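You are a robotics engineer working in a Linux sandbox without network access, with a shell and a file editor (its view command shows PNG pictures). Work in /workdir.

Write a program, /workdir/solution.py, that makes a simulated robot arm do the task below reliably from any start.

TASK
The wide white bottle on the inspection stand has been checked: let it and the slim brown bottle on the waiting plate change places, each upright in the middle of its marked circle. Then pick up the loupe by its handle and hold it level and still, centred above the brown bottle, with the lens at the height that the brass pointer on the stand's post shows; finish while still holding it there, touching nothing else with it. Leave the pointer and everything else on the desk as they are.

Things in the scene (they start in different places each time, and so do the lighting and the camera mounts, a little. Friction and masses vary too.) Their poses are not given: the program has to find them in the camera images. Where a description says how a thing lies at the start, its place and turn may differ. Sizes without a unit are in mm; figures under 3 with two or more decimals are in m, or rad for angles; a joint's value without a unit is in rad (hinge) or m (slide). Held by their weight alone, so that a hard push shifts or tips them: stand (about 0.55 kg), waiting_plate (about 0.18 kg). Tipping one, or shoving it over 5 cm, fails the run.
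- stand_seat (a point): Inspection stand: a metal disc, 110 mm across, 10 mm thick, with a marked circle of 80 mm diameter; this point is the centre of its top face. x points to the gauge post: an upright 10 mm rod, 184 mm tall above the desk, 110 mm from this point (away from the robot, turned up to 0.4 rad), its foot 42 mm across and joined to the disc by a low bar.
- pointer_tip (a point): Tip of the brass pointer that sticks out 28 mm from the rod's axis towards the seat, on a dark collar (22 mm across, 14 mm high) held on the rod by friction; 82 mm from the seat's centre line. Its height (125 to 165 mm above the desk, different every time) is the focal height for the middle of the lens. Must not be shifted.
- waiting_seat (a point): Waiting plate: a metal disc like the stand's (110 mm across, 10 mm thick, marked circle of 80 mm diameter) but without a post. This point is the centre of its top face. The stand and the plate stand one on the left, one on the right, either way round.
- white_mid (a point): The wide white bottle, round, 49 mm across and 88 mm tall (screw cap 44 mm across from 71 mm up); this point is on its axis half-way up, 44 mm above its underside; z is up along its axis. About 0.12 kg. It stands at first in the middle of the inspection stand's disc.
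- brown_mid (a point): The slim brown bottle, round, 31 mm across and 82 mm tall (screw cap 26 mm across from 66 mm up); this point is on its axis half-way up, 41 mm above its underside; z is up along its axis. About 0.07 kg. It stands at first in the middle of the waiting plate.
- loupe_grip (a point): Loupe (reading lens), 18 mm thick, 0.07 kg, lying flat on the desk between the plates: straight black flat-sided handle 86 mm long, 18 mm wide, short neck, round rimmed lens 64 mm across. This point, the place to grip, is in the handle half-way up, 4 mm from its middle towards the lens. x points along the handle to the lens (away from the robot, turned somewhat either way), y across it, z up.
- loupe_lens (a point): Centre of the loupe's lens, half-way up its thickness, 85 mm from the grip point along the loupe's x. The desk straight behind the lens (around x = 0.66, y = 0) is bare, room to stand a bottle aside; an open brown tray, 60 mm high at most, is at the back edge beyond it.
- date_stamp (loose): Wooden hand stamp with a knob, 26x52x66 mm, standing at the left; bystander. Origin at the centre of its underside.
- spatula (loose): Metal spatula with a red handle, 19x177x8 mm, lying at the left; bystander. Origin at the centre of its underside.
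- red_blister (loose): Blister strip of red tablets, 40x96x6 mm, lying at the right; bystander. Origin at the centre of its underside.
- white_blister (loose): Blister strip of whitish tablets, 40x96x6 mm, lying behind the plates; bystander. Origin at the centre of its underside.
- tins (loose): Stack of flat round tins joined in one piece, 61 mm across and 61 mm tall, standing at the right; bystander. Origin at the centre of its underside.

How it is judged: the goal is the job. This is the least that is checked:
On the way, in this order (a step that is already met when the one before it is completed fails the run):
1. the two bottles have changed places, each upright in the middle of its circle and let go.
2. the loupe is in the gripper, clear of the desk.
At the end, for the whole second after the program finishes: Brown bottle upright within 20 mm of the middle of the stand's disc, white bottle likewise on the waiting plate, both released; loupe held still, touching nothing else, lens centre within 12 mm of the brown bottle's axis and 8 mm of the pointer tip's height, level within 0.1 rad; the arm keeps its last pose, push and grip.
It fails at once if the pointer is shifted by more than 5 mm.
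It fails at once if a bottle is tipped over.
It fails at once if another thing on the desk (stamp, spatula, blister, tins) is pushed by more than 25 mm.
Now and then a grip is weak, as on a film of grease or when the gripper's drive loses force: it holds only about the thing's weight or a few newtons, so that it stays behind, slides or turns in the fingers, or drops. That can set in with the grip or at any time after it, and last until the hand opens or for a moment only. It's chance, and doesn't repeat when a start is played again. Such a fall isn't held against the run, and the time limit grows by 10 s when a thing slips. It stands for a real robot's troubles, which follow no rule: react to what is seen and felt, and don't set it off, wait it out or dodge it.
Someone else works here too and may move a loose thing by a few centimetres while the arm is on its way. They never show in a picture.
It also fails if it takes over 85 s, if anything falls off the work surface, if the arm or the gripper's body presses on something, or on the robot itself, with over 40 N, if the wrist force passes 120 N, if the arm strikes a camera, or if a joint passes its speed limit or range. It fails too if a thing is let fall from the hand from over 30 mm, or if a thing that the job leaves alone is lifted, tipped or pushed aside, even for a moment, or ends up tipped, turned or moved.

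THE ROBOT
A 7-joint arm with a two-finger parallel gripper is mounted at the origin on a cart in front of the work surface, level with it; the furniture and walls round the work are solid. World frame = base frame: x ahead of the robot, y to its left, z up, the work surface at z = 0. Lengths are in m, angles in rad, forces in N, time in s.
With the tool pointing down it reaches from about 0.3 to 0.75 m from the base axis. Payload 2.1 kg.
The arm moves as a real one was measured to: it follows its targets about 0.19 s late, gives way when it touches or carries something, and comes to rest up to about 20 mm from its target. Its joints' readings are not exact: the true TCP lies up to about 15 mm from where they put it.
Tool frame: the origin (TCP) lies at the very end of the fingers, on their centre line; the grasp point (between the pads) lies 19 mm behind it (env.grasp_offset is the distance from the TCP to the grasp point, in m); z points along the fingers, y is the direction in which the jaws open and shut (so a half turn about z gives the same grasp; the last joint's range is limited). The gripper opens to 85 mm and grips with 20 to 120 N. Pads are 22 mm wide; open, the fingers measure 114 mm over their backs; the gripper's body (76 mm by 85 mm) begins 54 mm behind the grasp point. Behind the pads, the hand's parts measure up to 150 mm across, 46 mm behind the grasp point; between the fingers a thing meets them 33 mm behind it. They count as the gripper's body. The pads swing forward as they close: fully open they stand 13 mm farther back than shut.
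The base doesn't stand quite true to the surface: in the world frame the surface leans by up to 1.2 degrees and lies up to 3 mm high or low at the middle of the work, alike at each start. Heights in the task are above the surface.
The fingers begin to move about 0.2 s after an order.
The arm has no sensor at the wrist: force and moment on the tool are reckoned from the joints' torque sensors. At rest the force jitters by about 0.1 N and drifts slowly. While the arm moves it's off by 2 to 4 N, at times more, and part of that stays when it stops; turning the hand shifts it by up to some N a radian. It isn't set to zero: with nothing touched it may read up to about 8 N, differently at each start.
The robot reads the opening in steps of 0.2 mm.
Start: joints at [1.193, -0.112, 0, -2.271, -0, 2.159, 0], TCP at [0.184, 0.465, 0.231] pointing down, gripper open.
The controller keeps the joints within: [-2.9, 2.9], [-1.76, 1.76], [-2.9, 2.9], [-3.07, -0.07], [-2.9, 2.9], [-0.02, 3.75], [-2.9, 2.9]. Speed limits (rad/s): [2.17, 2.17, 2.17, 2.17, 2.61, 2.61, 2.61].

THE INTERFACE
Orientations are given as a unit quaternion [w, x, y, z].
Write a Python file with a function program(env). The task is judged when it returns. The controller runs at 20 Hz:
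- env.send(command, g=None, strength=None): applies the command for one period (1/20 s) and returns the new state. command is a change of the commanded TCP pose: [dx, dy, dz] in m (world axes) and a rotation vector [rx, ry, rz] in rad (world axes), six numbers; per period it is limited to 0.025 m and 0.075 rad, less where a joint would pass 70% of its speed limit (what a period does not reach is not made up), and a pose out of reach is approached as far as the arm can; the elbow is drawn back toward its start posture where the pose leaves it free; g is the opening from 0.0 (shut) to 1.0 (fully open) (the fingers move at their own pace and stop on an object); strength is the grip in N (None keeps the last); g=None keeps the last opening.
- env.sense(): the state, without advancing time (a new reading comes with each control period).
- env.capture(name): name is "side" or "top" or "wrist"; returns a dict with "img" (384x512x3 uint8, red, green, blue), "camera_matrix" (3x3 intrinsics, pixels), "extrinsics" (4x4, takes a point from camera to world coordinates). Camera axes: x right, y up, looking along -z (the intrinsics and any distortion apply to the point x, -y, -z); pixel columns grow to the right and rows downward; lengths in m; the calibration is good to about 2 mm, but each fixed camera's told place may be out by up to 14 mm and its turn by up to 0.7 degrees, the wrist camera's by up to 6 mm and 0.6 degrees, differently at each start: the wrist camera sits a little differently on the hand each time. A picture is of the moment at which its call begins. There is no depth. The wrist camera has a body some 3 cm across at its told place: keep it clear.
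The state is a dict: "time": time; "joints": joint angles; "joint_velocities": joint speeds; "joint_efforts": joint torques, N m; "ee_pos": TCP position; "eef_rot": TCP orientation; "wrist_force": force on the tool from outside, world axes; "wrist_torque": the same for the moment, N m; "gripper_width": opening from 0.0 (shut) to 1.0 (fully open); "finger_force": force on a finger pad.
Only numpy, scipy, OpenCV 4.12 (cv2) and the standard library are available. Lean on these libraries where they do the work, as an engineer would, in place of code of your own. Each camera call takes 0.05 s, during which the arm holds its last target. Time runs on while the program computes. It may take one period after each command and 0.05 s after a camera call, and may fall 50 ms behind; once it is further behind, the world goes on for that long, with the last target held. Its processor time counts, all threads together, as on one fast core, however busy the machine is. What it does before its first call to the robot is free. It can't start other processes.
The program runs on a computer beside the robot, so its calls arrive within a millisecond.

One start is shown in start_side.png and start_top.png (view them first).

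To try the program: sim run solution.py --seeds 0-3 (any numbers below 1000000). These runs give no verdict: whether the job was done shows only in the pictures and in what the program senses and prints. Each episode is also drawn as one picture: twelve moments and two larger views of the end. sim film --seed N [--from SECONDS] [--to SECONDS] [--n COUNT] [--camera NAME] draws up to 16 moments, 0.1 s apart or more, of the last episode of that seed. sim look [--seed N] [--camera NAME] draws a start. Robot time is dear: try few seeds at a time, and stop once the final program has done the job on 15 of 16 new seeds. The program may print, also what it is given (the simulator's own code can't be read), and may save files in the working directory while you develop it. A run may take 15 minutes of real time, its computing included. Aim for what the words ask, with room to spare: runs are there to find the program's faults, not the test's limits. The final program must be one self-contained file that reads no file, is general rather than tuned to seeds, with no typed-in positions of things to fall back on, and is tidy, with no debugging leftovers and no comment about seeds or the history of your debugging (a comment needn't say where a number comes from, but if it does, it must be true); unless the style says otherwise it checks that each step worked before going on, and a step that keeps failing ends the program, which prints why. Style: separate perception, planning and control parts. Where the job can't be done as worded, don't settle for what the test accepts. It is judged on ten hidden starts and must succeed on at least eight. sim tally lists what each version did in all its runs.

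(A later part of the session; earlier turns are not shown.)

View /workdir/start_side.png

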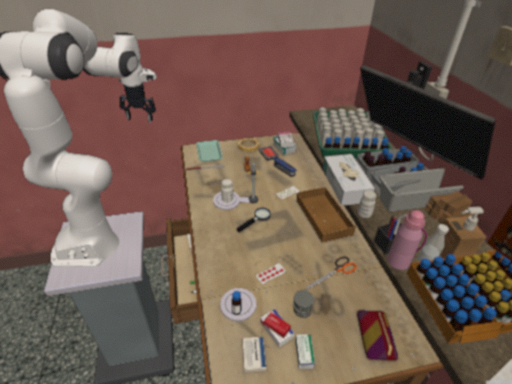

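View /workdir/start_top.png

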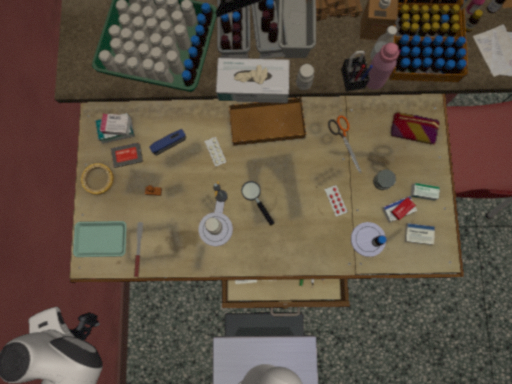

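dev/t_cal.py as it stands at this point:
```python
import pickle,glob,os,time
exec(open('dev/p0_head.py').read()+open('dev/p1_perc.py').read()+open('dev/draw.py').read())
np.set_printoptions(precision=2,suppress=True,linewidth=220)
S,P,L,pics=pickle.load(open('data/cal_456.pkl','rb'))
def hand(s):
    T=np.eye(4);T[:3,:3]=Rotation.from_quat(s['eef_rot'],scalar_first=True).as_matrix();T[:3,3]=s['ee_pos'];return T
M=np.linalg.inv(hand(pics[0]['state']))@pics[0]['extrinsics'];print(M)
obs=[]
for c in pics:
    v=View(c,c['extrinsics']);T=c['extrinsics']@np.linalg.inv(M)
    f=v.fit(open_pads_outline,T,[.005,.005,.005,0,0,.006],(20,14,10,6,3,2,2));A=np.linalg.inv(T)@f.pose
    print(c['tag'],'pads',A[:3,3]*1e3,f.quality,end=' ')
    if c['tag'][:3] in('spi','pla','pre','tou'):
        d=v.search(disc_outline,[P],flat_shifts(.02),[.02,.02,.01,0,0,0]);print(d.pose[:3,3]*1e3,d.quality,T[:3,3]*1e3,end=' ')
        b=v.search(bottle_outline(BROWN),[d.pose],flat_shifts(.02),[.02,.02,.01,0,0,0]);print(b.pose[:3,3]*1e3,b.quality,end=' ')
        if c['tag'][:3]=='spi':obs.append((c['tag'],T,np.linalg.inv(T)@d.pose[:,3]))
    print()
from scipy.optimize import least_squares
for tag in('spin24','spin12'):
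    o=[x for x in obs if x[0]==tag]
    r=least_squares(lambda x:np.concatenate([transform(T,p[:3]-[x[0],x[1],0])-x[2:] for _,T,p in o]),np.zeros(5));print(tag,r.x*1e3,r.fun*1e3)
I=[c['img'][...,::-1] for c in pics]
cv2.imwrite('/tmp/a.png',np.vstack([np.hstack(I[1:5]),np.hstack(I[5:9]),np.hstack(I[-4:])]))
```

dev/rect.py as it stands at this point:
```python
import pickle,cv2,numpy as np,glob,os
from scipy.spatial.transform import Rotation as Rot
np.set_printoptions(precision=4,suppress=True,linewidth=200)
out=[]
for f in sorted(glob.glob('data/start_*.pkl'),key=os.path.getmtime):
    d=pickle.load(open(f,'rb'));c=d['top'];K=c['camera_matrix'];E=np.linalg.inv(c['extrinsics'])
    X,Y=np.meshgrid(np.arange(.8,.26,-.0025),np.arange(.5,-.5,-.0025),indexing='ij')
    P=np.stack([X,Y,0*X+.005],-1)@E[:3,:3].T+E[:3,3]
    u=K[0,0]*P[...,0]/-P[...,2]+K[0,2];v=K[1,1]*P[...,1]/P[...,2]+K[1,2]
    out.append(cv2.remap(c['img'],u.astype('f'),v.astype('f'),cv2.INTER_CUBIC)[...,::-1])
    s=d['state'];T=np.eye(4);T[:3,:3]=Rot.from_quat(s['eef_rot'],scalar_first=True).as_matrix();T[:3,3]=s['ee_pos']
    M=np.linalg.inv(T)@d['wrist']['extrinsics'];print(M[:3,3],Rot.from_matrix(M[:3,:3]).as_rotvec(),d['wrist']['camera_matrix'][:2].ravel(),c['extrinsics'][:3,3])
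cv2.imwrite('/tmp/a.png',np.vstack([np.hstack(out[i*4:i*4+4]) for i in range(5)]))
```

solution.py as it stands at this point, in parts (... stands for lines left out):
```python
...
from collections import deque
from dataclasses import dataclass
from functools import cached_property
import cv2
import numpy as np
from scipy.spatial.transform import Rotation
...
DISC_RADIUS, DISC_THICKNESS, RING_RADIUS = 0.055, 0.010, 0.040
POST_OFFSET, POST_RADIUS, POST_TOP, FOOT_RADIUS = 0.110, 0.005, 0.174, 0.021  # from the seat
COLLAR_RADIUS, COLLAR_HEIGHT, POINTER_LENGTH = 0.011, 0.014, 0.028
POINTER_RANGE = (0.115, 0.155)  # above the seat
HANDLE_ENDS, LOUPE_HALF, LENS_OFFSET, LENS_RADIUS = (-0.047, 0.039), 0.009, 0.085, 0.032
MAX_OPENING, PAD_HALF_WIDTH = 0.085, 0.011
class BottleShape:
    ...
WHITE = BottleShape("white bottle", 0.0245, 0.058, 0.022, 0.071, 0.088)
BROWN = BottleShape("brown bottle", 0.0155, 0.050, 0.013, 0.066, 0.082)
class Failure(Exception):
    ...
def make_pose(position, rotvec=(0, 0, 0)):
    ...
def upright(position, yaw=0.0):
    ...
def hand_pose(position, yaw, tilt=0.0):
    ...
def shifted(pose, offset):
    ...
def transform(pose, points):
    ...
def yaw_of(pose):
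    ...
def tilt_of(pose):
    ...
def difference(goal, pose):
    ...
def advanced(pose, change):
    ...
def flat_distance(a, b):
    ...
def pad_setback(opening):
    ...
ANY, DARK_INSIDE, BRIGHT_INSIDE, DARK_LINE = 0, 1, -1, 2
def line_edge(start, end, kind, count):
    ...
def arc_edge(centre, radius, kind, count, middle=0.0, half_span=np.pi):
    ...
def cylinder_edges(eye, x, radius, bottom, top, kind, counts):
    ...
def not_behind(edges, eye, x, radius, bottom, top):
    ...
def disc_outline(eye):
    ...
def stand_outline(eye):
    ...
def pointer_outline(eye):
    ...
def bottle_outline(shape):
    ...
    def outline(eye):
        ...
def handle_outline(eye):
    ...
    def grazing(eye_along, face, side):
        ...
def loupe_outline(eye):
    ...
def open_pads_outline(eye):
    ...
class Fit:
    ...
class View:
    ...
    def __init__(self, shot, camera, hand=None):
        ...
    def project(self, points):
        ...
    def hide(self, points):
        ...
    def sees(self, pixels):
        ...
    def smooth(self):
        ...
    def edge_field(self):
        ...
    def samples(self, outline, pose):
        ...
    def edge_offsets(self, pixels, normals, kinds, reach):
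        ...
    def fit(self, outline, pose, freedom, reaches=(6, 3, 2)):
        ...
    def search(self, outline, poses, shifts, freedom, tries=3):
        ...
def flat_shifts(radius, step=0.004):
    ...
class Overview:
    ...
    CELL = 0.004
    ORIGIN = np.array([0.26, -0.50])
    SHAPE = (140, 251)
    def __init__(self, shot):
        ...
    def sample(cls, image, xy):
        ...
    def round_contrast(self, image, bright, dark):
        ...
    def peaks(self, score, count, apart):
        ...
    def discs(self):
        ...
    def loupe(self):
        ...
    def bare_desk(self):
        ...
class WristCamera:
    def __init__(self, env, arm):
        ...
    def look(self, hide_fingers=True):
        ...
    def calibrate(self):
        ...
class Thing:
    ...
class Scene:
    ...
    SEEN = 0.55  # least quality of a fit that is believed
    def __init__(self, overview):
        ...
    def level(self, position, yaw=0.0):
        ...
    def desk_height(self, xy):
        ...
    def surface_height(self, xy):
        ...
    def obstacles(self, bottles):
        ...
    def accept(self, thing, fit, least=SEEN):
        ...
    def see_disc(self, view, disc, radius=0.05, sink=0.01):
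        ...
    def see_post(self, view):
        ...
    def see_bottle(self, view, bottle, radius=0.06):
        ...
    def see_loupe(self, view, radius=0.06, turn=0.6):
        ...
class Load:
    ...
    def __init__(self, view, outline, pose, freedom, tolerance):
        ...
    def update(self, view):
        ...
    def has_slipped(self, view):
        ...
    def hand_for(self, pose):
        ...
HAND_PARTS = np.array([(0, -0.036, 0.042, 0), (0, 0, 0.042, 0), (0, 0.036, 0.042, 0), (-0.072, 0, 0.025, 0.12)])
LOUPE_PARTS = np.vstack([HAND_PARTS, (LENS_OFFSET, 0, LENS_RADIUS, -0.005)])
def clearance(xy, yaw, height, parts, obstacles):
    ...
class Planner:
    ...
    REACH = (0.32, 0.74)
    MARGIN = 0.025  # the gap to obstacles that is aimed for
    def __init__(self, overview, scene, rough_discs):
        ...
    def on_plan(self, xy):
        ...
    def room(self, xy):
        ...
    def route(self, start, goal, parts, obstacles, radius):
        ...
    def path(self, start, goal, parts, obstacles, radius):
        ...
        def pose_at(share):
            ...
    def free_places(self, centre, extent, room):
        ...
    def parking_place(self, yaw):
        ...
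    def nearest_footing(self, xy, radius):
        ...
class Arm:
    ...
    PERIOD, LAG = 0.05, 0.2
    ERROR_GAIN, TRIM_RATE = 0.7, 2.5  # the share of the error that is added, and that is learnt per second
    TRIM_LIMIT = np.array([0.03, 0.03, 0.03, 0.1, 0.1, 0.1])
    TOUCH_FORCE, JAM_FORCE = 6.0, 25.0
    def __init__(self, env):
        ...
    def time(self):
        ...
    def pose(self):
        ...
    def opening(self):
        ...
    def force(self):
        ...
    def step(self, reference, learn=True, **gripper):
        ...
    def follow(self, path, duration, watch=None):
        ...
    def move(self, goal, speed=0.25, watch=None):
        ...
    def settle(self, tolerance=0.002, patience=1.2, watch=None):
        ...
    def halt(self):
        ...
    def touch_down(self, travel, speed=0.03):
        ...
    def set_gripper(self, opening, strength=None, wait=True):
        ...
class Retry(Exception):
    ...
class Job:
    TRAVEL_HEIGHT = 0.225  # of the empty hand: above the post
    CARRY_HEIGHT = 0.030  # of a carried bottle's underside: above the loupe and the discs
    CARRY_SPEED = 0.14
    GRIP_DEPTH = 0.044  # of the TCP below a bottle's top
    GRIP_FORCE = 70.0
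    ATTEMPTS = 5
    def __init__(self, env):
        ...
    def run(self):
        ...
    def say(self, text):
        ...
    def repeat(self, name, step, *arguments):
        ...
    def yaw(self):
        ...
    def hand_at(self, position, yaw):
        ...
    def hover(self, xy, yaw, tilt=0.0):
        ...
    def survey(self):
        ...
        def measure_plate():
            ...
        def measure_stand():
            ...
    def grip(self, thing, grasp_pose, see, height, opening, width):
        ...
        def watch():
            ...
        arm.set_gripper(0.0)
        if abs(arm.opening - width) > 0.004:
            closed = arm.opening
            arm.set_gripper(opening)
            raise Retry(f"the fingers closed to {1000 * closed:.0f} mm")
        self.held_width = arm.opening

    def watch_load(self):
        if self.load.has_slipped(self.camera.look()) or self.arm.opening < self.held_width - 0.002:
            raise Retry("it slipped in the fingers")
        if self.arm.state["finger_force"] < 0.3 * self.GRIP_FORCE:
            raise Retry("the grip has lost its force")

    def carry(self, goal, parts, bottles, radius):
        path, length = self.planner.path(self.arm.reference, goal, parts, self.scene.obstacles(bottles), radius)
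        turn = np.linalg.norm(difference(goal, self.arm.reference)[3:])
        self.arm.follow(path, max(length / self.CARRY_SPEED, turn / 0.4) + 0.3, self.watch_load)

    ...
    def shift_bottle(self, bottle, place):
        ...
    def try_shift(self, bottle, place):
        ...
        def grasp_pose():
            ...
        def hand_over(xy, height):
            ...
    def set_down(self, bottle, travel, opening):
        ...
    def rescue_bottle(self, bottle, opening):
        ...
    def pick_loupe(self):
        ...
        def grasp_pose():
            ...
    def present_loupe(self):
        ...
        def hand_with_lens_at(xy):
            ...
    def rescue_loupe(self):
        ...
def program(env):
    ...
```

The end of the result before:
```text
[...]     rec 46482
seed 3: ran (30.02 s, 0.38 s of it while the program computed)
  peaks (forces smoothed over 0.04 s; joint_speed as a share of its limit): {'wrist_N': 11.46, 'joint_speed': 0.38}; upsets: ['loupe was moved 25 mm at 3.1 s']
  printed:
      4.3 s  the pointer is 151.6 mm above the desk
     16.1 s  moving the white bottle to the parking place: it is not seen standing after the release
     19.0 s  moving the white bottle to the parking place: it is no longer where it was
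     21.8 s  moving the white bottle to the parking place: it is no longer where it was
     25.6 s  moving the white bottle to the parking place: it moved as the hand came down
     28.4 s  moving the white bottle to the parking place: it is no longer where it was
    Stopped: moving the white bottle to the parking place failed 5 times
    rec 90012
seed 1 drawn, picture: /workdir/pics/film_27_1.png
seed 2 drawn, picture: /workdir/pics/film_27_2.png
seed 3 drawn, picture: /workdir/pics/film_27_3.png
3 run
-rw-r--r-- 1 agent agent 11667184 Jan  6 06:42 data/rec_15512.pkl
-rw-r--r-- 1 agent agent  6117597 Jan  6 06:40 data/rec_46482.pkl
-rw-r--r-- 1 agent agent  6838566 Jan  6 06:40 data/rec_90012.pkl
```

```bash
cd /workdir; cat > dev/lib.py <<'E'
import pickle,glob,os,time,sys
exec(open('solution.py').read()+open('dev/draw.py').read())
np.set_printoptions(precision=1,suppress=True,linewidth=220)
OL={'white bottle':bottle_outline(WHITE),'brown bottle':bottle_outline(BROWN)}
def ol(n): return OL.get(n) or globals()[n]
def load(k): return pickle.load(open(f'data/rec_{k}.pkl','rb'))
def view(r):
    v=View(dict(img=np.ascontiguousarray(cv2.imdecode(r['img'],1)[...,::-1]),camera_matrix=r['K']),r['camera'],r['hand']);v.hidden=cv2.imdecode(r['hidden'],0);return v
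def rv(p): return Rotation.from_matrix(p[:3,:3]).as_rotvec()
def tile(r,scale=2,crop=True):
    v=view(r);im=draw(v,[(ol(n),p) for n,p,q in r['fits']],scale)
    cs,_=cv2.findContours(cv2.resize(v.hidden,None,fx=scale,fy=scale,interpolation=0),0,1);cv2.drawContours(im,cs,-1,(255,128,0))
    if crop: im=im[int(60*scale):,int(130*scale):int(410*scale)].copy()
    cv2.putText(im,'%.2f %s '%(r['t'],r['by'])+' '.join('%.2f'%f[2] for f in r['fits']),(5,20),0,.6,(0,255,255),2);return im
def sheet(I,n=4,fn='/tmp/a.png'):
    I=I+[I[0]*0]*(-len(I)%n);cv2.imwrite(fn,np.vstack([np.hstack(I[i:i+n]) for i in range(0,len(I),n)]))
def at(R,t): return min(R['views'],key=lambda r:abs(r['t']-t))
def listing(R,t0=0,t1=999,skip=()):
    for r in R['views']:
        if t0<=r['t']<=t1 and r['by'] not in skip: print('%.2f'%r['t'],r['by'],r['hand'][:3,3]*1e3,*[f"{n[:6]} {p[:3,3]*1e3} {q:.2f}" for n,p,q in r['fits']])
def steps(R,t0,t1,k=1):
    for ref,s,trim in R['steps'][::k]:
        if t0<=s['time']<=t1:
            T=make_pose(s['ee_pos'],Rotation.from_quat(s['eef_rot'],scalar_first=True).as_rotvec())
            print('%.2f'%s['time'],s['ee_pos']*1e3,difference(T,ref)*1e3,trim[:3]*1e3,s['wrist_force'],'%.1f %.1f'%(s['gripper_width']*85,s['finger_force']))
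E
python3 - <<'E'
exec(open('dev/lib.py').read())
A,B,C=load(15512),load(46482),load(90012)
listing(A,41,47);listing(B,15,18);listing(C,5,22,('watch_load',))
steps(A,8,16)
sheet([tile(at(A,t)) for t in(12.,44.,45.0,45.3)]+[tile(at(B,t)) for t in(9,17.5)]+[tile(at(C,t)) for t in(6,9.5,14,16.1,17,19)])
E
```

View /tmp/a.png

```text
42.83 hover [476.9 189.4 230.9] white  [476.3 187.    5.1] 0.59
44.27 grip [477.5 189.7 117.1] white  [474.4 188.9   5. ] 0.56
44.42 watch [475.8 187.2 115.2] white  [474.6 189.1   4.7] 0.58
44.52 watch [475.4 187.2 114.9] white  [474.5 189.    4.8] 0.58
44.62 watch [475.  187.9 114.6] white  [474.3 189.    5. ] 0.60
44.73 watch [473.9 188.2 112.6] white  [474.4 189.1   4.8] 0.58
44.83 watch [472.8 187.8 107.5] white  [474.2 189.2   5.1] 0.58
44.92 watch [472.9 187.5  98.1] white  [474.  189.3   5.2] 0.58
45.02 watch [472.7 187.3  85. ] white  [473.8 189.5   5.5] 0.60
45.12 watch [471.8 187.5  71.4] white  [473.4 189.7   5.9] 0.59
45.23 watch [470.8 187.9  59.6] white  [473.3 189.9   6.1] 0.56
45.33 watch [469.9 188.4  51.3] white  [473.3 189.9   5.8] 0.43
15.43 try_shift [452.5  56.4 131.3] white  [447.7  53.6   3.3] 0.86
17.62 hover [ 606.3 -219.7  229.6] disc_o [ 606.6 -213.8   15.7] 1.00 brown  [ 582.6 -206.8   15.8] 0.50
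5.62 hover [ 494.  -235.5  224.6] disc_o [ 492.3 -233.1   13. ] 0.91 white  [ 488.2 -235.    13.2] 0.79
7.02 grip [ 488.8 -236.   125.8] disc_o [ 491.4 -230.1   14.3] 0.76 white  [ 486.7 -232.    13.9] 0.86
7.22 watch [ 487.6 -232.7  123.4] white  [ 487.1 -232.1   13.6] 0.83
7.33 watch [ 487.4 -232.8  123.3] white  [ 487.1 -232.1   13.6] 0.83
7.42 watch [ 486.9 -233.5  123.1] white  [ 487.2 -232.    13.3] 0.87
7.53 watch [ 486.1 -233.8  121.7] white  [ 487.1 -231.9   13.5] 0.86
7.62 watch [ 485.7 -233.6  116.8] white  [ 487.2 -231.9   13.4] 0.84
7.72 watch [ 485.3 -232.6  107. ] white  [ 487.  -231.5   14. ] 0.82
7.83 watch [ 484.7 -231.    93.7] white  [ 486.9 -231.2   14.4] 0.85
7.92 watch [ 484.2 -230.1   80.3] white  [ 487.  -230.9   14.6] 0.79
8.03 watch [ 484.  -230.3   69. ] white  [ 486.7 -230.5   15.2] 0.79
8.12 watch [ 483.6 -230.8   60.9] white  [ 486.6 -230.4   15. ] 0.78
8.53 watch [ 485.3 -229.4   57.5] white  [ 486.7 -230.4   15. ] 0.69
9.18 try_shift [ 487.8 -228.5   60.9] white  [ 488.2 -229.5   18.1] 0.82
16.18 try_shift [432.1  68.5 123.1] white  [429.2  64.5   4.6] 0.50
17.57 hover [428.   63.9 222.3] white  [430.6  62.1   4.3] 0.70
19.02 grip [433.4  64.7 116. ] white  [429.1  64.4   4.5] 0.55
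20.43 hover [431.3  59.5 222.4] white  [430.4  61.7   4.3] 0.70
21.88 grip [433.1  63.9 116. ] white  [428.9  64.3   4.7] 0.54
8.07 [ 626.7 -171.4   81.1] [-2.5  0.8 17.1  0.2  5.1  1.4] [-2.6 -0.4  5.6] [-2.8 -1.4 -0.3] 85.0 0.0
8.18 [ 626.7 -171.9   69.8] [-2.5  0.2  8.9 -0.6  6.5  1.2] [-2.6 -0.4  5.6] [-2.6 -5.  -0.1] 85.0 0.0
8.28 [ 626.6 -172.5   62.5] [-2.6 -0.4  1.8 -0.8  6.9  0.7] [-2.  -0.4  5.2] [-4.4 -6.4 -0.9] 85.0 0.0
8.38 [ 626.7 -172.7   60.2] [-2.4 -0.7 -0.7 -0.2  6.4  0.2] [-1.3 -0.3  5.2] [-4.  -5.6 -0.3] 85.0 0.0
8.43 [ 627.  -172.6   60.3] [-1.8 -0.9 -1.1  0.   5.3  0.3] [-1.  -0.2  5.3] [-5.  -4.7 -1.2] 85.0 0.0
8.47 [ 627.4 -172.4   60.4] [-0.9 -1.1 -1.6  0.2  3.9  0.4] [-0.8 -0.2  5.4] [-4.3 -4.2 -0.4] 85.0 0.0
8.53 [ 627.8 -172.    60.5] [-0.1 -1.2 -2.2  0.4  2.8  0.5] [-0.5 -0.1  5.4] [-4.1 -3.9 -1. ] 85.0 0.0
8.57 [ 628.  -171.5   60.5] [ 0.4 -1.  -2.5  0.9  2.2  0.3] [-0.4 -0.1  5.5] [-4.2 -5.4 -1.4] 85.0 0.0
8.62 [ 628.2 -171.    60.6] [ 0.6 -0.5 -2.5  1.4  2.   0.1] [-0.3 -0.2  5.6] [-4.7 -3.4 -0.1] 85.0 0.0
8.68 [ 628.5 -170.5   60.9] [ 0.8 -0.1 -2.2  1.5  1.5 -0. ] [-0.3 -0.2  5.8] [-4.6 -5.5 -1. ] 85.0 0.0
8.78 [ 629.  -170.2   61.8] [ 1.3  0.3 -1.4  0.7  0.3  0. ] [-0.5 -0.3  6.2] [-3.8 -3.3 -1.9] 85.0 0.0
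8.88 [ 629.3 -170.5   62.8] [ 1.7 -0.  -0.3 -0.  -1.1 -0. ] [-0.9 -0.3  6.4] [-4.8 -4.3 -0.4] 85.0 0.0
8.97 [ 629.5 -171.    63.7] [ 1.9 -0.5  0.5 -0.4 -2.3 -0. ] [-1.4 -0.2  6.4] [-4.9 -3.2 -2.6] 85.0 0.0
9.07 [ 629.5 -171.4   63.8] [ 1.9 -0.9  0.7 -0.4 -2.6 -0.2] [-1.9 -0.1  6.2] [-3.5 -5.  -2.8] 85.0 0.0
9.18 [ 629.5 -171.4   63.8] [ 1.8 -0.9  0.7 -0.2 -2.5 -0.3] [-2.3  0.2  6. ] [-3.2 -5.6 -2. ] 85.0 0.0
9.28 [ 629.5 -171.1   63.7] [ 1.9 -0.6  0.6 -0.2 -2.3 -0.2] [-2.8  0.4  5.9] [-4.2 -4.  -2.8] 85.0 0.0
9.38 [ 629.5 -170.6   63.6] [ 1.8 -0.2  0.4 -0.3 -2.   0.1] [-3.3  0.5  5.7] [-4.1 -4.7 -1.6] 85.0 0.0
9.47 [ 629.2 -170.3   63.3] [ 1.6  0.1  0.2 -0.3 -1.3  0.3] [-3.3  0.5  5.7] [-3.1 -5.1 -1.8] 85.0 0.0
9.53 [ 629.  -170.4   63.2] [ 1.4  0.1  0.  -0.2 -1.   0.2] [-3.3  0.5  5.7] [-3.3 -4.3 -1.3] 85.0 0.0
9.57 [ 628.9 -170.4   63.1] [ 1.3  0.  -0.1 -0.2 -0.7  0.2] [-3.3  0.5  5.7] [-3.  -3.8 -0.8] 85.0 0.0
9.62 [ 628.8 -170.6   63. ] [ 1.2 -0.1 -0.1 -0.1 -0.6  0.1] [-3.3  0.5  5.7] [-3.  -4.  -0.2] 85.0 0.0
9.68 [ 628.8 -170.7   63. ] [ 1.2 -0.3 -0.2 -0.1 -0.6  0. ] [-3.3  0.5  5.7] [-2.5 -3.8 -0.8] 79.5 0.0
9.72 [ 628.8 -170.8   63. ] [ 1.1 -0.4 -0.2 -0.  -0.6 -0. ] [-3.3  0.5  5.7] [-2.8 -3.6  0.1] 72.8 0.0
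9.78 [ 628.7 -170.9   62.9] [ 1.1 -0.5 -0.2  0.  -0.5 -0. ] [-3.3  0.5  5.7] [-4.3 -3.7  0.1] 65.9 0.0
9.82 [ 628.7 -170.9   62.9] [ 1.1 -0.4 -0.2  0.1 -0.5 -0.2] [-3.3  0.5  5.7] [-4.2 -3.9  0. ] 58.8 0.0
9.88 [ 628.7 -170.9   62.9] [ 1.1 -0.4 -0.3  0.2 -0.5 -0.1] [-3.3  0.5  5.7] [-4.7 -4.  -0.6] 51.4 0.0
9.93 [ 629.2 -170.8   63.9] [ 1.6 -0.3  0.7 -0.2 -2.   0.2] [-3.3  0.5  5.7] [-2.5 -5.3 -1.4] 45.4 71.6
9.97 [ 629.6 -170.6   65.1] [ 2.  -0.2  2.  -0.3 -3.8  0.1] [-3.3  0.5  5.7] [-4.  -5.5 -4. ] 45.2 71.6
10.03 [ 629.6 -170.5   65.2] [ 2.   0.   2.1 -0.2 -3.8  0. ] [-3.3  0.5  5.7] [-3.5 -5.2 -3.3] 45.2 71.6
10.12 [ 628.  -170.    63.8] [ 0.4  0.4  0.1  1.  -0.3  0.1] [-3.6  0.4  5.4] [-3.3 -4.8 -1.4] 45.2 71.1
10.22 [ 627.4 -170.3   63.4] [-0.3  0.1 -4.7  4.3  3.5  0.1] [-3.6  0.4  5.3] [-1.2 -5.1 -1.8] 47.2 17.7
10.32 [ 627.3 -170.6   63.5] [-0.  -0.2  0.2 -0.8  0.  -0.1] [-3.6  0.4  5.3] [-2.4 -5.  -1.6] 47.2 16.1
10.38 [ 627.3 -170.7   63.6] [ 0.  -0.3  0.3 -1.6  0.  -0.3] [-3.6  0.4  5.3] [-1.8 -5.1 -1.8] 47.2 15.8
10.43 [ 627.4 -170.6   63.7] [ 0.1 -0.2  0.4 -1.5 -0.1 -0.3] [-3.6  0.4  5.3] [-2.1 -4.9 -1.1] 47.2 15.8
10.47 [ 627.4 -170.5   63.7] [ 0.1 -0.1  0.4 -1.4 -0.1 -0.1] [-3.6  0.4  5.3] [-1.6 -4.4 -1.4] 47.2 15.7
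10.53 [ 627.4 -170.5   63.7] [ 0.1 -0.   0.3 -1.3 -0.1 -0. ] [-3.6  0.4  5.3] [-2.1 -4.  -1.1] 47.2 15.8
10.57 [ 627.4 -170.4   63.6] [ 0.1  0.   0.3 -0.7 -0.3 -0.2] [-3.6  0.4  5.3] [-2.1 -4.3 -1.5] 47.2 15.8
10.68 [ 627.4 -170.4   63.6] [ 0.1 -0.   1.8  0.5 -0.5 -0.7] [-3.6  0.4  5.3] [-2.2 -4.5 -1.4] 47.2 15.8
10.72 [ 627.4 -170.5   63.6] [ 0.1 -0.1  3.2  1.  -0.6 -1. ] [-3.6  0.4  5.3] [-1.9 -4.8 -1.3] 47.2 15.8
10.78 [ 627.4 -170.5   63.5] [ 0.1 -0.1  4.7  1.2 -0.6 -0.8] [-3.6  0.4  5.3] [-2.1 -4.9 -0.8] 47.2 15.8
10.82 [ 627.3 -170.5   63.5] [ 0.  -0.1  6.2  1.1 -0.5 -0.5] [-3.6  0.4  5.3] [-1.5 -4.5 -0.7] 47.2 15.9
10.88 [ 627.3 -170.5   63.5] [-0.  -0.1  7.7  0.8 -0.3 -0.1] [-3.6  0.4  5.3] [-0.8 -4.6 -0.1] 47.2 15.9
10.93 [ 627.2 -170.6   63.4] [-0.2 -0.1  9.   0.4  0.   0. ] [-3.6  0.4  5.3] [-1.6 -5.2 -1. ] 47.2 15.9
10.97 [ 627.  -170.7   63.2] [-0.3 -0.3  0.8  0.2  0.2 -0.1] [-3.6  0.4  5.3] [-1.8 -4.2  0.8] 47.2 16.0
11.03 [ 626.9 -170.6   62.9] [-0.4 -0.2  0.6  0.2 -0.  -0. ] [-3.6  0.4  5.3] [-1.1 -3.8 -0.3] 47.2 16.2
11.07 [ 626.9 -170.7   62.9] [-0.4 -0.3  0.6  0.3 -0.  -0.2] [-3.6  0.4  5.3] [-1.2 -3.6 -1. ] 47.2 16.1
11.12 [ 626.9 -170.6   62.9] [-0.4 -0.2  0.5  0.3 -0.  -0.1] [-3.6  0.4  5.3] [-1.2 -3.7 -1.1] 47.2 16.1
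11.18 [ 626.9 -170.7   62.9] [-0.5 -0.3  0.6  0.4  0.  -0.3] [-3.6  0.4  5.3] [-1.3 -3.8 -0.7] 47.2 16.2
11.22 [ 626.7 -170.5   62.7] [-0.6 -0.1  0.3  0.7  0.4 -0.2] [-3.6  0.4  5.3] [-3.2 -5.8 -2.4] 53.1 0.0
11.28 [ 626.7 -170.3   62.7] [-0.6  0.1  0.3  0.8  0.4 -0.1] [-3.6  0.4  5.3] [-3.3 -5.7 -2.6] 60.2 0.0
11.32 [ 626.8 -170.1   62.7] [-0.5  0.3  0.3  0.9  0.3  0. ] [-3.6  0.4  5.3] [-2.8 -5.2 -2.4] 67.4 0.0
11.38 [ 626.8 -170.    62.7] [-0.6  0.4  0.3  0.9  0.4  0. ] [-3.6  0.4  5.3] [-1.7 -4.9 -1.8] 74.3 0.0
11.43 [ 626.8 -170.    62.6] [-0.6  0.5  0.3  0.8  0.5  0.1] [-3.6  0.4  5.3] [-2.2 -5.3 -1.9] 80.8 0.0
11.47 [ 626.8 -169.9   62.7] [-0.5  0.5  0.3  0.7  0.5  0.1] [-3.6  0.4  5.3] [-1.9 -5.8 -1.1] 84.7 0.0
11.53 [ 626.7 -170.    62.6] [-0.6  0.4  0.2  0.7  0.6  0.1] [-3.6  0.4  5.3] [-1.9 -5.5 -1.4] 85.0 0.0
11.57 [ 626.7 -170.    62.6] [-0.6  0.4  0.2  0.7  0.6  0.1] [-3.6  0.4  5.3] [-1.9 -5.3 -1.9] 85.0 0.0
11.62 [ 626.7 -170.1   62.6] [-0.6  0.3 -0.6  0.7  0.6  0. ] [-3.5  0.3  5.2] [-2.2 -5.4 -1.9] 85.0 0.0
11.68 [ 626.7 -170.2   62.6] [-0.6  0.2 -3.1  0.7  0.6  0. ] [-3.4  0.3  5.2] [-2.5 -5.7 -2.4] 85.0 0.0
11.72 [ 626.7 -170.3   62.6] [-0.6  0.1 -7.   0.7  0.6  0. ] [-3.3  0.3  5.2] [-2.5 -5.6 -2.4] 85.0 0.0
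11.78 [ 626.7 -170.4   62.8] [ -0.6   0.  -12.3   0.6   0.4  -0.1] [-3.3  0.3  5.2] [-3.4 -5.4 -3.5] 85.0 0.0
11.82 [ 626.9 -170.4   63.4] [ -0.4  -0.  -18.    0.3  -0.4   0. ] [-3.3  0.3  5.2] [-4.3 -5.8 -2.2] 85.0 0.0
11.88 [ 627.6 -170.6   65. ] [  0.3  -0.2 -23.6  -0.5  -2.8   0.1] [-3.3  0.3  5.2] [-2.9 -4.9 -3.9] 85.0 0.0
11.93 [ 628.7 -170.8   67.8] [  1.4  -0.4 -28.3  -1.7  -7.    0.3] [-3.3  0.3  5.2] [-3.2 -5.3 -3. ] 85.0 0.0
11.97 [ 630.  -171.    72.1] [  2.7  -0.6 -31.6  -3.  -11.8   0.5] [-3.3  0.3  5.2] [-3.9 -4.7 -2.5] 85.0 0.0
12.03 [ 630.6 -171.    77.9] [  3.2  -0.6 -33.   -3.3 -14.    0.8] [-3.3  0.3  5.2] [-3.4 -4.7 -2.6] 85.0 0.0
12.07 [ 630.4 -170.8   85.2] [  3.1  -0.4 -32.3  -2.8 -13.3   0.9] [-3.3  0.3  5.2] [-2.4 -3.7 -3.6] 85.0 0.0
12.12 [ 630.  -170.6   93.9] [  2.7  -0.1 -29.1  -1.8 -11.4   0.8] [-3.3  0.3  5.2] [-3.5 -4.2 -3.5] 85.0 0.0
12.18 [ 629.6 -170.3  103.5] [  2.3   0.1 -23.9  -0.8 -10.3   0.8] [-3.3  0.3  5.2] [-3.6 -3.7 -3.1] 85.0 0.0
12.22 [ 629.4 -170.3  113.1] [  2.1   0.1 -17.   -0.3 -10.6   0.6] [-3.3  0.3  5.2] [-6.  -2.7  0.1] 85.0 0.0
12.28 [ 629.4 -170.2  122. ] [  2.1   0.2  -9.3  -0.3 -12.4   0.6] [-3.3  0.3  5.2] [-3.9 -3.8 -0.8] 85.0 0.0
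12.32 [ 629.3 -170.3  129.4] [  2.    0.1  -1.9  -0.7 -15.1   0.6] [-3.3  0.3  5.2] [-3.7 -5.6 -1.4] 85.0 0.0
12.38 [ 629.2 -170.4  134.7] [  1.9   0.1   3.3  -1.2 -17.2   0.4] [-3.3  0.3  5.2] [-5.  -4.  -1.3] 85.0 0.0
12.43 [ 629.2 -170.5  137.7] [  1.9  -0.1   6.3  -1.7 -18.7   0.3] [-3.6  0.3  4.6] [-4.2 -3.7  1.6] 85.0 0.0
12.47 [ 629.2 -170.5  138.4] [  1.9  -0.1   7.   -1.9 -19.    0.3] [-3.8  0.3  3.8] [-3.6 -3.9  0.6] 85.0 0.0
12.53 [ 628.7 -170.4  137.5] [  1.4  -0.    6.1  -1.8 -16.9   0.4] [-3.8  0.3  3.8] [-3.8 -3.8  0.4] 85.0 0.0
12.57 [ 628.1 -170.2  135.9] [  0.8   0.2   2.7  -1.5 -14.1   0.5] [-4.   0.3  3. ] [-4.5 -2.6 -0.1] 85.0 0.0
12.62 [ 627.6 -170.1  133.9] [  0.3   0.3  -4.5  -1.  -11.1   0.5] [-4.1  0.2  2.5] [-3.1 -3.  -1.5] 85.0 0.0
12.68 [ 627.1 -169.9  132.2] [ -0.2   0.5 -14.6  -0.6  -8.5   0.6] [-4.1  0.2  2.5] [-3.2 -3.2  0.2] 85.0 0.0
12.72 [ 626.6 -169.8  131.4] [ -0.7   0.6 -26.2  -0.3  -6.3   0.7] [-4.1  0.2  2.5] [-4.1 -4.9 -1.5] 85.0 0.0
12.78 [ 626.4 -169.7  132.2] [ -0.9   0.7 -38.   -0.   -4.5   0.9] [-4.1  0.2  2.5] [-4.5 -4.4 -3.1] 85.0 0.0
12.82 [ 626.7 -169.8  135.2] [ -0.6   0.6 -48.4   0.4  -2.4   1.2] [-4.1  0.2  2.5] [-2.5 -4.7 -3.1] 85.0 0.0
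12.88 [ 627.4 -170.   141.2] [  0.1   0.4 -55.6   0.8  -0.3   1.4] [-4.1  0.2  2.5] [-4.3 -5.3 -4.7] 85.0 0.0
12.93 [ 628.5 -170.2  150.8] [  1.2   0.2 -58.1   1.4   1.3   1.5] [-4.1  0.2  2.5] [-4.1 -3.6 -4. ] 85.0 0.0
12.97 [ 629.7 -170.5  163.6] [  2.3  -0.1 -55.3   2.    1.5   1.4] [-4.1  0.2  2.5] [-2.1 -5.2 -2.7] 85.0 0.0
13.03 [ 630.8 -170.7  178.7] [  3.5  -0.3 -47.6   2.2  -0.4   1.2] [-4.1  0.2  2.5] [-3.3 -3.3 -2.1] 85.0 0.0
13.07 [ 631.4 -170.7  194.4] [  4.   -0.3 -36.    2.2  -3.8   1.2] [-4.1  0.2  2.5] [-3.5 -4.3 -3.1] 85.0 0.0
13.12 [ 631.3 -170.6  209.5] [  3.9  -0.2 -21.7   1.9  -7.9   1.1] [-4.1  0.2  2.5] [-2.7 -5.3 -0.6] 85.0 0.0
13.18 [ 630.4 -170.4  222.6] [  3.    0.1  -8.6   0.1 -13.6   1. ] [-4.1  0.2  2.5] [-4.2 -3.7 -0.1] 85.0 0.0
13.22 [ 629.1 -170.   232.5] [  1.5   0.5   1.3  -4.1 -21.4   0.9] [-4.5  0.2  3. ] [-2.  -3.6 -1. ] 85.0 0.0
13.28 [ 627.5 -169.6  239. ] [ -0.3   1.1   7.8  -9.1 -28.7   0.9] [-4.7  0.2  2.7] [-2.4 -3.5  0.1] 85.0 0.0
13.32 [ 625.7 -169.2  241.8] [ -2.3   1.7  10.6 -13.1 -32.5   0.8] [-4.7  0.1  1.7] [-2.2 -4.  -0.6] 85.0 0.0
13.38 [ 624.1 -168.8  241.5] [ -4.1   2.2  10.3 -15.  -31.2   0.5] [-4.5 -0.1  0.4] [-2.4 -5.  -0.2] 85.0 0.0
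13.43 [ 622.6 -168.7  238.8] [ -5.7   2.3   7.7 -14.1 -24.9   0. ] [-4.1 -0.3 -0.9] [-2.1 -3.7 -0.7] 85.0 0.0
13.47 [ 621.8 -169.   234.9] [ -6.5   2.1   3.7 -11.9 -16.8  -0.6] [-3.4 -0.5 -1.9] [-3.3 -3.3 -0.6] 85.0 0.0
13.53 [ 621.9 -169.5  230.5] [ -6.4   1.5  -0.7 -10.1  -9.5  -1.4] [-2.7 -0.8 -2.3] [-2.3 -4.7 -2.1] 85.0 0.0
13.57 [ 622.9 -170.4  226.4] [-5.4  0.7 -4.8 -8.7 -3.4 -2.2] [-1.9 -1.  -2.2] [-5.4 -5.6 -2.5] 85.0 0.0
13.62 [ 624.4 -171.3  223.4] [-3.9 -0.2 -7.8 -7.5  1.4 -2.9] [-1.2 -1.  -1.6] [-3.6 -4.1 -3.2] 85.0 0.0
13.68 [ 626.1 -172.2  221.9] [-2.2 -1.1 -9.3 -6.5  5.  -3.5] [-0.7 -1.  -0.7] [-3.2 -3.9 -1.6] 85.0 0.0
13.72 [ 628.  -172.9  222. ] [-0.3 -1.9 -9.2 -6.   6.4 -3.8] [-0.4 -0.9  0.5] [-4.5 -2.8 -3.9] 85.0 0.0
13.78 [ 629.6 -173.4  223.4] [ 1.3 -2.4 -7.8 -6.   5.7 -3.9] [-0.4 -0.6  1.6] [-1.6 -4.7 -4. ] 85.0 0.0
13.82 [ 630.8 -173.6  225.8] [ 2.5 -2.6 -5.4 -6.1  3.6 -3.9] [-0.6 -0.3  2.6] [-3.3 -2.6 -3.1] 85.0 0.0
13.93 [ 632.7 -173.5  229.9] [ 4.4 -2.4  0.2 -6.5 -0.7 -3. ] [-1.5  0.3  3.4] [-3.9 -4.4 -3.9] 85.0 0.0
13.97 [ 633.  -173.1  231. ] [ 4.6 -1.9  5.5 -5.8 -0.9 -2.5] [-2.   0.6  3.5] [-3.7 -3.6 -1. ] 85.0 0.0
14.03 [ 633.  -172.8  231.4] [ 4.5 -1.4 12.6 -4.3  0.6 -2.1] [-2.   0.6  3.5] [-3.4 -4.5 -1.4] 85.0 0.0
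14.07 [ 632.6 -172.5  230.9] [ 4.  -0.8 21.1 -2.1  3.8 -1.8] [-2.   0.6  3.5] [-3.6 -3.5 -0.6] 85.0 0.0
14.12 [ 631.2 -172.2  229. ] [ 2.5 -0.1 29.9  1.1 10.4 -1.9] [-2.   0.6  3.5] [-4.  -4.   0.1] 85.0 0.0
14.18 [ 628.9 -171.7  225.4] [ 0.   0.8 38.1  5.  19.  -2.2] [-2.   0.6  3.5] [-2.2 -4.2 -0.1] 85.0 0.0
14.22 [ 627.5 -171.7  219.9] [-1.6  1.2 44.9  7.8 23.7 -2.8] [-2.   0.6  3.5] [-3.2 -4.   1.8] 85.0 0.0
14.28 [ 627.2 -171.9  212. ] [-2.   1.3 49.3  9.1 23.7 -3.2] [-2.   0.6  3.5] [-6.2 -4.2  1.9] 85.0 0.0
14.32 [ 627.9 -172.4  201.7] [-1.5  1.2 50.5  9.4 20.3 -3.5] [-2.   0.6  3.5] [-3.5 -4.6  1.3] 85.0 0.0
14.38 [ 628.8 -172.9  189.1] [-0.8  1.1 47.9  9.2 16.3 -3.5] [-2.   0.6  3.5] [-3.5 -5.6 -1.3] 85.0 0.0
14.43 [ 629.2 -173.2  175. ] [-0.5  1.1 42.   9.1 14.3 -3.6] [-2.   0.6  3.5] [-2.4 -3.8 -2.2] 85.0 0.0
14.47 [ 629.  -173.3  160.5] [-0.7  1.2 33.4  9.4 14.7 -3.5] [-2.   0.6  3.5] [-4.2 -4.5 -0.8] 85.0 0.0
14.53 [ 628.5 -173.3  146.7] [-1.3  1.3 22.8  9.7 16.5 -3.4] [-2.   0.6  3.5] [-3.6 -4.  -2.6] 85.0 0.0
14.57 [ 627.9 -173.3  134.5] [-1.9  1.3 11.2  9.7 18.3 -3.4] [-2.   0.6  3.5] [-3.1 -3.9 -1.9] 85.0 0.0
14.62 [ 627.6 -173.3  124.8] [-2.2  1.3  1.5  9.7 19.8 -3.2] [-2.   0.6  3.5] [-3.4 -3.1 -2.1] 85.0 0.0
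14.68 [ 627.6 -173.4  118.2] [-2.2  1.2 -5.1  9.6 20.8 -3.3] [-1.8  0.5  3.8] [-2.4 -3.6 -2.6] 85.0 0.0
14.72 [ 628.  -173.5  115. ] [-1.8  1.1 -8.3  9.4 20.7 -3.2] [-1.5  0.3  4.5] [-2.5 -5.1 -2.1] 85.0 0.0
14.78 [ 628.5 -173.7  114.7] [-1.3  0.9 -8.6  8.8 18.9 -3.1] [-1.2  0.2  5.6] [-4.1 -4.3 -2.2] 85.0 0.0
14.82 [ 629.5 -174.   116.3] [-0.3  0.6 -7.   7.8 14.9 -3.1] [-1.1  0.1  6.7] [-2.9 -2.8 -1.2] 85.0 0.0
14.88 [ 630.4 -174.2  118.8] [ 0.6  0.4 -4.5  6.7 11.  -3. ] [-1.1  0.   7.5] [-3.9 -3.4 -2.6] 85.0 0.0
14.93 [ 631.3 -174.5  122. ] [ 1.6  0.1 -1.3  5.4  6.3 -2.8] [-1.1 -0.   8.1] [-4.8 -3.6 -0.9] 85.0 0.0
14.97 [ 632.3 -174.8  125.2] [ 2.5 -0.2  1.9  3.9  1.7 -2.6] [-1.3 -0.1  8.3] [-2.  -4.9 -2.8] 85.0 0.0
15.03 [ 633.1 -175.   127.8] [ 3.3 -0.4  4.5  2.7 -2.  -2.2] [-1.6 -0.   8. ] [-3.5 -5.3 -1.8] 85.0 0.0
15.07 [ 633.5 -175.2  129.4] [ 3.8 -0.6  6.1  1.9 -4.3 -2. ] [-2.   0.   7.5] [-2.4 -5.  -1.5] 85.0 0.0
15.12 [ 633.6 -175.2  129.7] [ 3.8 -0.6  6.4  1.6 -4.6 -1.8] [-2.5  0.1  6.7] [-4.3 -6.5  0.7] 85.0 0.0
15.18 [ 632.8 -175.1  129. ] [ 3.  -0.5  5.7  1.7 -3.  -1.6] [-3.   0.2  5.9] [-2.1 -4.9 -1.9] 85.0 0.0
15.28 [ 629.9 -174.5  126. ] [ 0.1  0.1  2.7  2.8  3.6 -1.2] [-3.   0.2  5.9] [-4.2 -3.9 -2.6] 85.0 0.0
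15.32 [ 628.5 -174.2  124.6] [-1.3  0.4  1.8  3.4  6.6 -1. ] [-3.   0.2  5.6] [-2.7 -5.4 -2.1] 85.0 0.0
15.43 [ 627.6 -173.9  123.7] [-2.1  0.5  4.8  3.8  8.6 -0.9] [-2.5  0.   5.4] [-2.1 -4.8 -0.5] 85.0 0.0
15.53 [ 628.2 -174.   123.9] [-1.4  0.1 12.3  3.2  6.3 -0.7] [-2.5  0.   5.4] [-3.1 -4.3 -1.7] 85.0 0.0
15.62 [ 629.1 -174.2  123.3] [-0.3 -0.4 21.5  2.1  2.  -0.6] [-2.5  0.   5.4] [-4.7 -4.9 -1.4] 85.0 0.0
15.72 [ 628.8 -173.9  118.8] [-0.4 -0.5 28.1  1.5 -0.2 -0.3] [-2.5  0.   5.4] [-4.7 -3.6  0.1] 85.0 0.0
15.82 [ 627.7 -173.3  108.7] [-1.3 -0.4 28.9  1.5  0.2  0.2] [-2.5  0.   5.4] [-4.3 -4.3  0.1] 85.0 0.0
15.93 [ 626.6 -172.7   94.8] [-2.3 -0.1 24.4  1.8  2.6  1. ] [-2.5  0.   5.4] [-4.  -2.9  0.9] 85.0 0.0
```

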